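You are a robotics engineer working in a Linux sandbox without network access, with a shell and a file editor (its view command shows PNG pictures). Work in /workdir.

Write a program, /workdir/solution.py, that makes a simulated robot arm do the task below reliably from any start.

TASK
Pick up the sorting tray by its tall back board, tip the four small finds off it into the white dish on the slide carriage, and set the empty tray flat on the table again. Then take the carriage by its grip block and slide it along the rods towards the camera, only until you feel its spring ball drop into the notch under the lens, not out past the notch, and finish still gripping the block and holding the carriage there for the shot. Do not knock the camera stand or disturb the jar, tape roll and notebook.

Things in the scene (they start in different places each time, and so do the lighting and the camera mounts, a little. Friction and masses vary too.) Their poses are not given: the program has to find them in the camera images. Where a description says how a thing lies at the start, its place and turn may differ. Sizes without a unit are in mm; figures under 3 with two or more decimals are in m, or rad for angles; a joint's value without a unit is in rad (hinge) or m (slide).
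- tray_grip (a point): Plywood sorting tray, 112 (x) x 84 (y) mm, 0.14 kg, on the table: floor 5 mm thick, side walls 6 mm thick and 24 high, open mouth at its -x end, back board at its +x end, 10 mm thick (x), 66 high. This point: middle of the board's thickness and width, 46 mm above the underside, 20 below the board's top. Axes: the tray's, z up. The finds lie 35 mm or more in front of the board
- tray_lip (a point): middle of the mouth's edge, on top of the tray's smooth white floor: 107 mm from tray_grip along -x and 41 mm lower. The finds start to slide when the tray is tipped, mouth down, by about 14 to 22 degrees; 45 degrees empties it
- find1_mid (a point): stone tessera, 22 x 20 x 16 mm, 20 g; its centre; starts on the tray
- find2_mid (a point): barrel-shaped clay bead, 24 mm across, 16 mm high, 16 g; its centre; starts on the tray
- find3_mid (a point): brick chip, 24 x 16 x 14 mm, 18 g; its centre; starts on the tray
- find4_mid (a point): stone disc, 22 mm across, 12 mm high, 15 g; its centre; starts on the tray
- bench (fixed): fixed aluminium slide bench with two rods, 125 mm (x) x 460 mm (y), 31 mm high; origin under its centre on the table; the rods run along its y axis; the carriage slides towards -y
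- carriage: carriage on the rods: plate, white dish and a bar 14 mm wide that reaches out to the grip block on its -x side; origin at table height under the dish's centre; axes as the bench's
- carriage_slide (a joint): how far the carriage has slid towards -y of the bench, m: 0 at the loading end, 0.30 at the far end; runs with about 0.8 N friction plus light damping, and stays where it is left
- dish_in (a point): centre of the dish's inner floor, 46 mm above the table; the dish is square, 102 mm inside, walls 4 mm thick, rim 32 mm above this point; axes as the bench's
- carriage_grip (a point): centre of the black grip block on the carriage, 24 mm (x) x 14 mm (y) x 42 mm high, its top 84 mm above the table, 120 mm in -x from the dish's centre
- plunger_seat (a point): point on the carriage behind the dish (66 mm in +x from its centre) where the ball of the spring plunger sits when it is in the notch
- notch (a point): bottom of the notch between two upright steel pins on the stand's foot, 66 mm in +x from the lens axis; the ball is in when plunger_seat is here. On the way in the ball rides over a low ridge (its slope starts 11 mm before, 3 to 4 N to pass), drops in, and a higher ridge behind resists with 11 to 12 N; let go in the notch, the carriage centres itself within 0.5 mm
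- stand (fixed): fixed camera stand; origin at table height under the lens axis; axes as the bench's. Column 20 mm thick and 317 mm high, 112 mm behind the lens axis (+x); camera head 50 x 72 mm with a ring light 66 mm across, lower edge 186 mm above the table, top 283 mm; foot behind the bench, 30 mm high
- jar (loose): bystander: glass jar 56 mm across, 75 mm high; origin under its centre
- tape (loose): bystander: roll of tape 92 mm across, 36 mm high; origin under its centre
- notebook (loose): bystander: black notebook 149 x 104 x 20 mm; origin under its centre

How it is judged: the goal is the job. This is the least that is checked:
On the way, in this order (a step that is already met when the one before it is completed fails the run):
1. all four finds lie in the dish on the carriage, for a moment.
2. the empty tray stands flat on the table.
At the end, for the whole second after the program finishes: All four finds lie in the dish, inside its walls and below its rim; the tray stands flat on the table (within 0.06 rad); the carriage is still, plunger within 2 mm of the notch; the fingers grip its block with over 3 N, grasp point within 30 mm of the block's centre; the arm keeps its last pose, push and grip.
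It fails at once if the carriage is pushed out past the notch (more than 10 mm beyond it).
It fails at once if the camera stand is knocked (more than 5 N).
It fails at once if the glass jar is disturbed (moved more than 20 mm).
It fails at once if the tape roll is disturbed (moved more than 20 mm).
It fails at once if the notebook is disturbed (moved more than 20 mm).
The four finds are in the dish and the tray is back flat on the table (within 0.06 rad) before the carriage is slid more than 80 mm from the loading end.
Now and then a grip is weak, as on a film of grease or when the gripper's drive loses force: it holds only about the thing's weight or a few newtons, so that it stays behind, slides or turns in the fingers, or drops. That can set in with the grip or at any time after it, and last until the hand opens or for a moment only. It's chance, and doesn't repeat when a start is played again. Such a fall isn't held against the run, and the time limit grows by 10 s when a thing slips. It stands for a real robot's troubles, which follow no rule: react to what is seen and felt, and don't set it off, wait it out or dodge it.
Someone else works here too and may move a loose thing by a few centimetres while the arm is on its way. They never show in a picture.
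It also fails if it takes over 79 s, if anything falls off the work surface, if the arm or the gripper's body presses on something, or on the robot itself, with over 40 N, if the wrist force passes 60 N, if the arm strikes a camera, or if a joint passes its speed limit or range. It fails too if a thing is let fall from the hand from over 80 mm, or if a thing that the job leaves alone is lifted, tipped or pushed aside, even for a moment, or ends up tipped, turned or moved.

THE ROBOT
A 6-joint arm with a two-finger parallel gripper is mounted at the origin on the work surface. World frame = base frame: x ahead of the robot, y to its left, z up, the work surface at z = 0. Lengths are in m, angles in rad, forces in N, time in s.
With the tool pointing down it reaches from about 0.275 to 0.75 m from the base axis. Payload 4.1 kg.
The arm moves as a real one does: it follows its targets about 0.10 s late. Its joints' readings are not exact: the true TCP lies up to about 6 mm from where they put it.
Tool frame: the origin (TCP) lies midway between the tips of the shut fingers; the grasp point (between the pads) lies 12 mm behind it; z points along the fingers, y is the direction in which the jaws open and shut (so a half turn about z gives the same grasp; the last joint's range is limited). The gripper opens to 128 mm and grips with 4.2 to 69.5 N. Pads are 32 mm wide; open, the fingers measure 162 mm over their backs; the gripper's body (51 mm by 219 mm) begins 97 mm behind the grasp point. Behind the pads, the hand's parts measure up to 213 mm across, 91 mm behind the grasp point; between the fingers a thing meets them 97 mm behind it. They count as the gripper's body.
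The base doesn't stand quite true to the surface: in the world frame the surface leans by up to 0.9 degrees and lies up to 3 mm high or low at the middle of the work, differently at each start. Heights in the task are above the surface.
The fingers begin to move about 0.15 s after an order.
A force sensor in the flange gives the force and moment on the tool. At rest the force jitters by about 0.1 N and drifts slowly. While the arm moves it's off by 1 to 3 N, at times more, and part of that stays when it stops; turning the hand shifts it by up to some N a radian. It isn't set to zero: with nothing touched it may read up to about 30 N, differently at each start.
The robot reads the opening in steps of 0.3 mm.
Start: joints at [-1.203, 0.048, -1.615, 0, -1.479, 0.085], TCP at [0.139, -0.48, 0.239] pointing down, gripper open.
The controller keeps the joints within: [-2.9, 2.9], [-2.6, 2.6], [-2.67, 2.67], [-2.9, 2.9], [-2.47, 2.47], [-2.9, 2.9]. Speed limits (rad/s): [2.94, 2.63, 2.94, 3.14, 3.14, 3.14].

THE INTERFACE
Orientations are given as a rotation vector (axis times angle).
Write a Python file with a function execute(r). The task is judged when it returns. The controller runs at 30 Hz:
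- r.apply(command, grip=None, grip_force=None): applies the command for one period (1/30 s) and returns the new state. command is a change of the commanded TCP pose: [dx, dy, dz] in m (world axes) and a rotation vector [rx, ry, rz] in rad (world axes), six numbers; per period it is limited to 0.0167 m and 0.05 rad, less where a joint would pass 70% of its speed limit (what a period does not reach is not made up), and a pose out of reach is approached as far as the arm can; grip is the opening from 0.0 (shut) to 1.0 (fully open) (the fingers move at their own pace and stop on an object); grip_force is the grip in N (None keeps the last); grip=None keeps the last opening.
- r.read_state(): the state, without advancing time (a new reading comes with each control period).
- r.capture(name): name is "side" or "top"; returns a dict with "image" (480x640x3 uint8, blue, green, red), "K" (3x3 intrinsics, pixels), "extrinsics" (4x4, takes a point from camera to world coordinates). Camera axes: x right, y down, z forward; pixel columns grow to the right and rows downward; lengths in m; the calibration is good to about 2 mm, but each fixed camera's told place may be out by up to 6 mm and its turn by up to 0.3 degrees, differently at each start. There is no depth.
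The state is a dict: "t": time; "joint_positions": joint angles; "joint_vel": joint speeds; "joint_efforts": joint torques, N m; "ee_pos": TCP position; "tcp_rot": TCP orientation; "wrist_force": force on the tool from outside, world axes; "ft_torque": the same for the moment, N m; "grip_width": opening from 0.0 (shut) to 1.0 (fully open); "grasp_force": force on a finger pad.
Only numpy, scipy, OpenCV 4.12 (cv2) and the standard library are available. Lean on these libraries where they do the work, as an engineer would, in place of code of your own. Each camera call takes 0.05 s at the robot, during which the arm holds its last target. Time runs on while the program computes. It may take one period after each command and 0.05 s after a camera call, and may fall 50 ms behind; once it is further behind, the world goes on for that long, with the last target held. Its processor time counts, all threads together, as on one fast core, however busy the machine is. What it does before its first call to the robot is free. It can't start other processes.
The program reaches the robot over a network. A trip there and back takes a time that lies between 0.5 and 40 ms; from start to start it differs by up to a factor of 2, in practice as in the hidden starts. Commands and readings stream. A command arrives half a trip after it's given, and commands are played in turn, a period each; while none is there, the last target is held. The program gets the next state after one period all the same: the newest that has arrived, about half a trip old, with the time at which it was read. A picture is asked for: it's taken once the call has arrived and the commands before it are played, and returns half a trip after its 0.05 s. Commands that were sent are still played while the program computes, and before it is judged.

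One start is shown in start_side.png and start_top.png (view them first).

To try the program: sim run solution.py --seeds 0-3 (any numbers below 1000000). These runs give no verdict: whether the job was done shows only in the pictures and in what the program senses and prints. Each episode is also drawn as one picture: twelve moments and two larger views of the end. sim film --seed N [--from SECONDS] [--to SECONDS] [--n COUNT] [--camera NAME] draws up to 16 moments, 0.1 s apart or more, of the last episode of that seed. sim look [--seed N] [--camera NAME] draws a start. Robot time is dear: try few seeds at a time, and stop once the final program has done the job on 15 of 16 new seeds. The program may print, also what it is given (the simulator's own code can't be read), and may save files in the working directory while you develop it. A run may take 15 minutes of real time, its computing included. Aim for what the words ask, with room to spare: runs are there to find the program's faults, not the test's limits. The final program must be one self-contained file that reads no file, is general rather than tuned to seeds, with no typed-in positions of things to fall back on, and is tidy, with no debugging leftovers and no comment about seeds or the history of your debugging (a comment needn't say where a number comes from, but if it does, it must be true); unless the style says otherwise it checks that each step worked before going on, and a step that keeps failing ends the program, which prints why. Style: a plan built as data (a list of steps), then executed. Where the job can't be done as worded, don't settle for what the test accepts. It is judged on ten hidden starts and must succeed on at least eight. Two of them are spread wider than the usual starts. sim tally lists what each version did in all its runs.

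View /workdir/start_side.png

View /workdir/start_top.png

```bash
cd /workdir; ls -la; sim --help; sim run --help; sim look --help; nproc; python3 -c "import cv2,scipy,numpy;print(cv2.__version__,scipy.__version__,numpy.__version__)"
```

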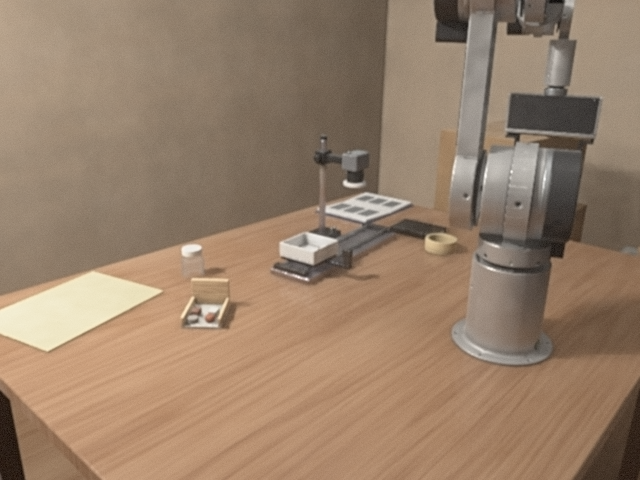

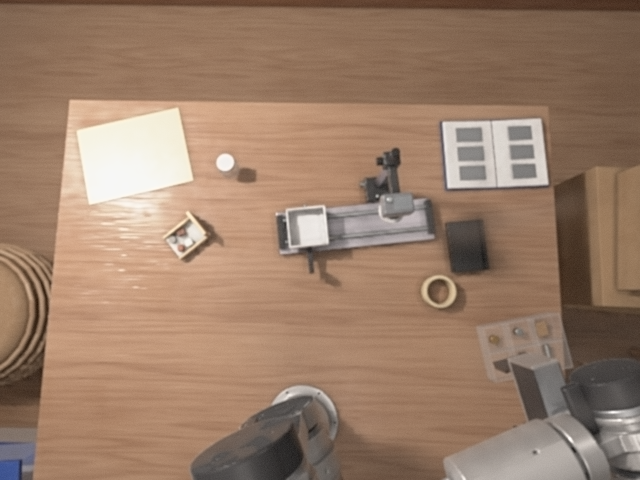

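```text
total 780
drwxr-xr-x  3 agent agent   4096 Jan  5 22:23 .
drwxr-xr-x 23 root  root    4096 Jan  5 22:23 ..
drwxr-xr-x  2 agent agent   4096 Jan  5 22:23 pics
-rw-r--r--  1 agent agent 402480 Jan  1  1970 start_side.png
-rw-r--r--  1 agent agent 378095 Jan  1  1970 start_top.png
usage: sim [-h] {run,look,film,tally} ...

positional arguments:
  {run,look,film,tally}

options:
  -h, --help            show this help message and exit
usage: sim run [-h] [--seeds SEEDS] [--film] program

positional arguments:
  program

options:
  -h, --help     show this help message and exit
  --seeds SEEDS
  --film
usage: sim look [-h] [--seed SEED] [--camera CAMERA]

options:
  -h, --help       show this help message and exit
  --seed SEED
  --camera CAMERA
4
4.12.0 1.16.1 2.3.5
```

```bash
cd /workdir; mkdir -p dev; cat > dev/cap.py <<'E'
import numpy as np, pickle, hashlib, time
def execute(r):
    s=r.read_state()
    d={'s':s}
    for n in ('top','side'):
        d[n]=[r.capture(n) for _ in range(4)]
    h=hashlib.md5(d['top'][0]['extrinsics'].tobytes()).hexdigest()[:6] if hasattr(d['top'][0]['extrinsics'],'tobytes') else str(time.time())
    pickle.dump(d,open(f'cap_{h}.pkl','wb'))
    np.set_printoptions(precision=4,suppress=True)
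    print('FILE',h,s)
    for n in ('top','side'): print(d[n][0]['K'],d[n][0]['extrinsics'],d[n][0].keys())
E
time sim run dev/cap.py --seeds 0-7; ls . pics
```

```text
seed 0: ran (1.82 s)
  peaks (forces smoothed over 0.04 s; joint_speed as a share of its limit): {'wrist_N': 0.04, 'joint_speed': 0.0}
  printed:
    FILE 3d7375 {'t': 0.0, 'joint_positions': array([-1.2031,  0.0482, -1.6156,  0.0001, -1.4789,  0.0848]), 'joint_vel': array([ 0.0007, -0.0003, -0.0025, -0.0004,  0.0006,  0.0004]), 'joint_efforts': array([ -0.1143, -36.1642,  30.3447,  -1.4606,   0.0543,   0.0169]), 'ee_pos': array([ 0.1393, -0.4797,  0.238 ]), 'tcp_rot': array([-2.5118,  1.8858,  0.0014]), 'wrist_force': array([  3.2967,   6.0608, -10.1343]), 'ft_torque': array([ 0.2079, -0.0155,  0.0588]), 'grasp_force': 0.0, 'grip_width': 1.0007859922178988}
    [[411.7826   0.     313.7587]
     [  0.     411.7826 238.1816]
     [  0.       0.       1.    ]] [[-0.0073 -0.9879  0.1549  0.3503]
     [-1.      0.0082  0.0053 -0.0618]
     [-0.0065 -0.1549 -0.9879  1.1976]
     [ 0.      0.      0.      1.    ]] dict_keys(['image', 'K', 'extrinsics'])
    [[563.0039   0.     319.584 ]
     [  0.     563.0039 239.1393]
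     [  0.       0.       1.    ]] [[-0.7406 -0.2286  0.6319 -0.4148]
     [-0.6719  0.2367 -0.7018  0.993 ]
     [ 0.0109 -0.9443 -0.3289  0.5531]
     [ 0.      0.      0.      1.    ]] dict_keys(['image', 'K', 'extrinsics'])
seed 1: ran (1.87 s)
  peaks (forces smoothed over 0.04 s; joint_speed as a share of its limit): {'wrist_N': 0.03, 'joint_speed': 0.0}
  printed:
    FILE 31bc22 {'t': 0.0, 'joint_positions': array([-1.2031,  0.0482, -1.6145,  0.0001, -1.4789,  0.0849]), 'joint_vel': array([-0.0002,  0.0003, -0.001 , -0.0001,  0.0017,  0.001 ]), 'joint_efforts': array([  0.407 , -36.4126,  32.2104,  -1.3868,   0.0883,   0.0394]), 'ee_pos': array([ 0.1395, -0.4801,  0.2385]), 'tcp_rot': array([-2.5123,  1.8862,  0.    ]), 'wrist_force': array([ 0.8264, -5.9744, -2.6186]), 'ft_torque': array([ 0.0182, -0.0018,  0.0176]), 'grasp_force': 0.0, 'grip_width': 1.0007859922178988}
    [[411.7826   0.     313.7587]
     [  0.     411.7826 238.1816]
     [  0.       0.       1.    ]] [[-0.0203 -0.9884  0.1506  0.3467]
     [-0.9998  0.0203 -0.0013 -0.0405]
     [-0.0018 -0.1506 -0.9886  1.2188]
     [ 0.      0.      0.      1.    ]] dict_keys(['image', 'K', 'extrinsics'])
    [[563.0039   0.     319.584 ]
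     [  0.     563.0039 239.1393]
     [  0.       0.       1.    ]] [[-0.7512 -0.2136  0.6246 -0.4088]
     [-0.66    0.2589 -0.7053  1.0127]
     [-0.011  -0.942  -0.3355  0.5676]
     [ 0.      0.      0.      1.    ]] dict_keys(['image', 'K', 'extrinsics'])
seed 2: ran (1.83 s)
  peaks (forces smoothed over 0.04 s; joint_speed as a share of its limit): {'wrist_N': 0.03, 'joint_speed': 0.0}
  printed:
    FILE 52a94e {'t': 0.0, 'joint_positions': array([-1.2031,  0.0486, -1.6156,  0.0001, -1.479 ,  0.0849]), 'joint_vel': array([-0.0003, -0.0005,  0.001 ,  0.0005,  0.0004, -0.0009]), 'joint_efforts': array([ -0.2333, -32.1077,  30.3462,  -1.4772,   0.0603,  -0.0305]), 'ee_pos': array([ 0.1394, -0.4796,  0.2378]), 'tcp_rot': array([-2.5116,  1.8857,  0.002 ]), 'wrist_force': array([-0.249 , -2.1151, -8.7492]), 'ft_torque': array([ 0.04  , -0.1333,  0.0318]), 'grasp_force': 0.0, 'grip_width': 1.0007859922178988}
    [[411.7826   0.     313.7587]
     [  0.     411.7826 238.1816]
     [  0.       0.       1.    ]] [[ 0.012  -0.9869  0.1611  0.3397]
     [-0.9998 -0.0145 -0.0148 -0.0378]
     [ 0.017  -0.1609 -0.9868  1.2226]
     [ 0.      0.      0.      1.    ]] dict_keys(['image', 'K', 'extrinsics'])
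    [[563.0039   0.     319.584 ]
     [  0.     563.0039 239.1393]
     [  0.       0.       1.    ]] [[-0.7458 -0.2242  0.6273 -0.4202]
     [-0.6662  0.2561 -0.7004  1.0093]
     [-0.0036 -0.9403 -0.3404  0.5871]
     [ 0.      0.      0.      1.    ]] dict_keys(['image', 'K', 'extrinsics'])
seed 3: ran (1.84 s)
  peaks (forces smoothed over 0.04 s; joint_speed as a share of its limit): {'wrist_N': 0.02, 'joint_speed': 0.0}
  printed:
    FILE 0d15c5 {'t': 0.0, 'joint_positions': array([-1.2031,  0.0482, -1.6156,  0.0001, -1.4789,  0.0849]), 'joint_vel': array([-0.0006,  0.0008,  0.0002,  0.0003, -0.0002, -0.0006]), 'joint_efforts': array([ -0.4817, -36.7249,  30.2694,  -1.4707,   0.0377,  -0.006 ]), 'ee_pos': array([ 0.1394, -0.4797,  0.238 ]), 'tcp_rot': array([-2.5118,  1.8858,  0.0014]), 'wrist_force': array([2.9205, 0.1239, 0.5377]), 'ft_torque': array([-0.0068, -0.037 ,  0.0271]), 'grasp_force': 0.0, 'grip_width': 1.0007859922178988}
    [[411.7826   0.     313.7587]
     [  0.     411.7826 238.1816]
     [  0.       0.       1.    ]] [[ 0.0234 -0.9893  0.1439  0.3388]
     [-0.9997 -0.0215  0.0144 -0.0463]
     [-0.0111 -0.1442 -0.9895  1.2173]
     [ 0.      0.      0.      1.    ]] dict_keys(['image', 'K', 'extrinsics'])
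    [[563.0039   0.     319.584 ]
     [  0.     563.0039 239.1393]
     [  0.       0.       1.    ]] [[-0.7489 -0.1949  0.6334 -0.4434]
     [-0.6627  0.2228 -0.7149  1.0191]
     [-0.0018 -0.9552 -0.296   0.5302]
     [ 0.      0.      0.      1.    ]] dict_keys(['image', 'K', 'extrinsics'])
seed 4: ran (1.84 s)
  peaks (forces smoothed over 0.04 s; joint_speed as a share of its limit): {'wrist_N': 0.02, 'joint_speed': 0.0}
  printed:
    FILE cca50b {'t': 0.0, 'joint_positions': array([-1.2031,  0.0482, -1.6145,  0.0001, -1.4789,  0.0849]), 'joint_vel': array([ 0.    ,  0.0004, -0.0002, -0.0005, -0.0005,  0.0007]), 'joint_efforts': array([  0.3283, -36.6236,  32.1588,  -1.3892,  -0.0061,  -0.0232]), 'ee_pos': array([ 0.1395, -0.4801,  0.2385]), 'tcp_rot': array([-2.5122,  1.8861, -0.    ]), 'wrist_force': array([-7.4222, -0.7442, -2.1742]), 'ft_torque': array([-0.0376,  0.2049,  0.066 ]), 'grasp_force': 0.0, 'grip_width': 1.0007859922178988}
    [[411.7826   0.     313.7587]
     [  0.     411.7826 238.1816]
     [  0.       0.       1.    ]] [[ 0.013  -0.9873  0.1581  0.3449]
     [-0.9998 -0.0107  0.0153 -0.0506]
     [-0.0134 -0.1583 -0.9873  1.2224]
     [ 0.      0.      0.      1.    ]] dict_keys(['image', 'K', 'extrinsics'])
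    [[563.0039   0.     319.584 ]
     [  0.     563.0039 239.1393]
     [  0.       0.       1.    ]] [[-0.7554 -0.235   0.6117 -0.3954]
     [-0.6551  0.2509 -0.7126  0.9855]
     [ 0.014  -0.9391 -0.3435  0.5797]
     [ 0.      0.      0.      1.    ]] dict_keys(['image', 'K', 'extrinsics'])
seed 5: ran (1.86 s)
  peaks (forces smoothed over 0.04 s; joint_speed as a share of its limit): {'wrist_N': 0.03, 'joint_speed': 0.0}
  printed:
    FILE 8b2cad {'t': 0.0, 'joint_positions': array([-1.2031,  0.0482, -1.6156,  0.0001, -1.4789,  0.0849]), 'joint_vel': array([ 0.0002,  0.0013, -0.0004, -0.0013,  0.0002, -0.0005]), 'joint_efforts': array([ -0.2061, -36.1648,  30.3195,  -1.4332,   0.0308,   0.0197]), 'ee_pos': array([ 0.1393, -0.4797,  0.238 ]), 'tcp_rot': array([-2.5119,  1.8858,  0.0014]), 'wrist_force': array([ 1.2723, -7.087 , -1.4272]), 'ft_torque': array([-0.4861, -0.0435, -0.223 ]), 'grasp_force': 0.0, 'grip_width': 1.0007859922178988}
    [[411.7826   0.     313.7587]
     [  0.     411.7826 238.1816]
     [  0.       0.       1.    ]] [[-0.016  -0.9886  0.1498  0.3437]
     [-0.9999  0.0153 -0.006  -0.0458]
     [ 0.0037 -0.1499 -0.9887  1.2057]
     [ 0.      0.      0.      1.    ]] dict_keys(['image', 'K', 'extrinsics'])
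    [[563.0039   0.     319.584 ]
     [  0.     563.0039 239.1393]
     [  0.       0.       1.    ]] [[-0.7489 -0.1899  0.6349 -0.4333]
     [-0.6617  0.2654 -0.7012  1.0024]
     [-0.0354 -0.9453 -0.3244  0.5739]
     [ 0.      0.      0.      1.    ]] dict_keys(['image', 'K', 'extrinsics'])
seed 6: ran (1.87 s)
  peaks (forces smoothed over 0.04 s; joint_speed as a share of its limit): {'wrist_N': 0.05, 'joint_speed': 0.0}
  printed:
    FILE ed1c6f {'t': 0.0, 'joint_positions': array([-1.2031,  0.0486, -1.6145,  0.0001, -1.479 ,  0.0849]), 'joint_vel': array([-0.0008,  0.0011,  0.001 , -0.0005, -0.0012,  0.    ]), 'joint_efforts': array([  0.262 , -32.2729,  32.2088,  -1.351 ,   0.0952,   0.0189]), 'ee_pos': array([ 0.1395, -0.4801,  0.2383]), 'tcp_rot': array([-2.512 ,  1.8861,  0.0005]), 'wrist_force': array([-3.05  ,  8.1528,  0.8848]), 'ft_torque': array([ 0.2532,  0.1152, -0.2242]), 'grasp_force': 0.0, 'grip_width': 1.0007859922178988}
    [[411.7826   0.     313.7587]
     [  0.     411.7826 238.1816]
     [  0.       0.       1.    ]] [[ 0.0104 -0.9917  0.1284  0.3832]
     [-0.9999 -0.0101  0.0029 -0.0594]
     [-0.0016 -0.1284 -0.9917  1.2127]
     [ 0.      0.      0.      1.    ]] dict_keys(['image', 'K', 'extrinsics'])
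    [[563.0039   0.     319.584 ]
     [  0.     563.0039 239.1393]
     [  0.       0.       1.    ]] [[-0.7477 -0.2333  0.6217 -0.4088]
     [-0.6633  0.2199 -0.7153  0.9982]
     [ 0.0302 -0.9472 -0.3191  0.5701]
     [ 0.      0.      0.      1.    ]] dict_keys(['image', 'K', 'extrinsics'])
seed 7: ran (1.82 s)
  peaks (forces smoothed over 0.04 s; joint_speed as a share of its limit): {'wrist_N': 0.03, 'joint_speed': 0.0}
  printed:
    FILE d94288 {'t': 0.0, 'joint_positions': array([-1.2031,  0.0486, -1.6145,  0.    , -1.4789,  0.0849]), 'joint_vel': array([-0.0006,  0.0002,  0.0001,  0.0002,  0.0014, -0.001 ]), 'joint_efforts': array([ -0.3957, -32.104 ,  32.1923,  -1.4022,   0.0336,  -0.0589]), 'ee_pos': array([ 0.1395, -0.4801,  0.2383]), 'tcp_rot': array([-2.5121,  1.886 ,  0.0005]), 'wrist_force': array([ 1.7307, -5.7095,  0.5994]), 'ft_torque': array([-0.131 , -0.048 , -0.0544]), 'grasp_force': 0.0, 'grip_width': 1.0007859922178988}
    [[411.7826   0.     313.7587]
     [  0.     411.7826 238.1816]
     [  0.       0.       1.    ]] [[ 0.0288 -0.9841  0.1753  0.3223]
     [-0.9993 -0.024   0.0292 -0.065 ]
     [-0.0245 -0.176  -0.9841  1.1993]
     [ 0.      0.      0.      1.    ]] dict_keys(['image', 'K', 'extrinsics'])
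    [[563.0039   0.     319.584 ]
     [  0.     563.0039 239.1393]
     [  0.       0.       1.    ]] [[-0.743  -0.2028  0.6379 -0.4366]
     [-0.6681  0.2822 -0.6885  0.9871]
     [-0.0404 -0.9377 -0.3451  0.5685]
     [ 0.      0.      0.      1.    ]] dict_keys(['image', 'K', 'extrinsics'])
8 run
.:
cap_0d15c5.pkl
cap_31bc22.pkl
cap_3d7375.pkl
cap_52a94e.pkl
cap_8b2cad.pkl
cap_cca50b.pkl
cap_d94288.pkl
cap_ed1c6f.pkl
dev
pics
start_side.png
start_top.png

pics:

real	0m9.415s
user	0m0.021s
sys	0m0.004s
```

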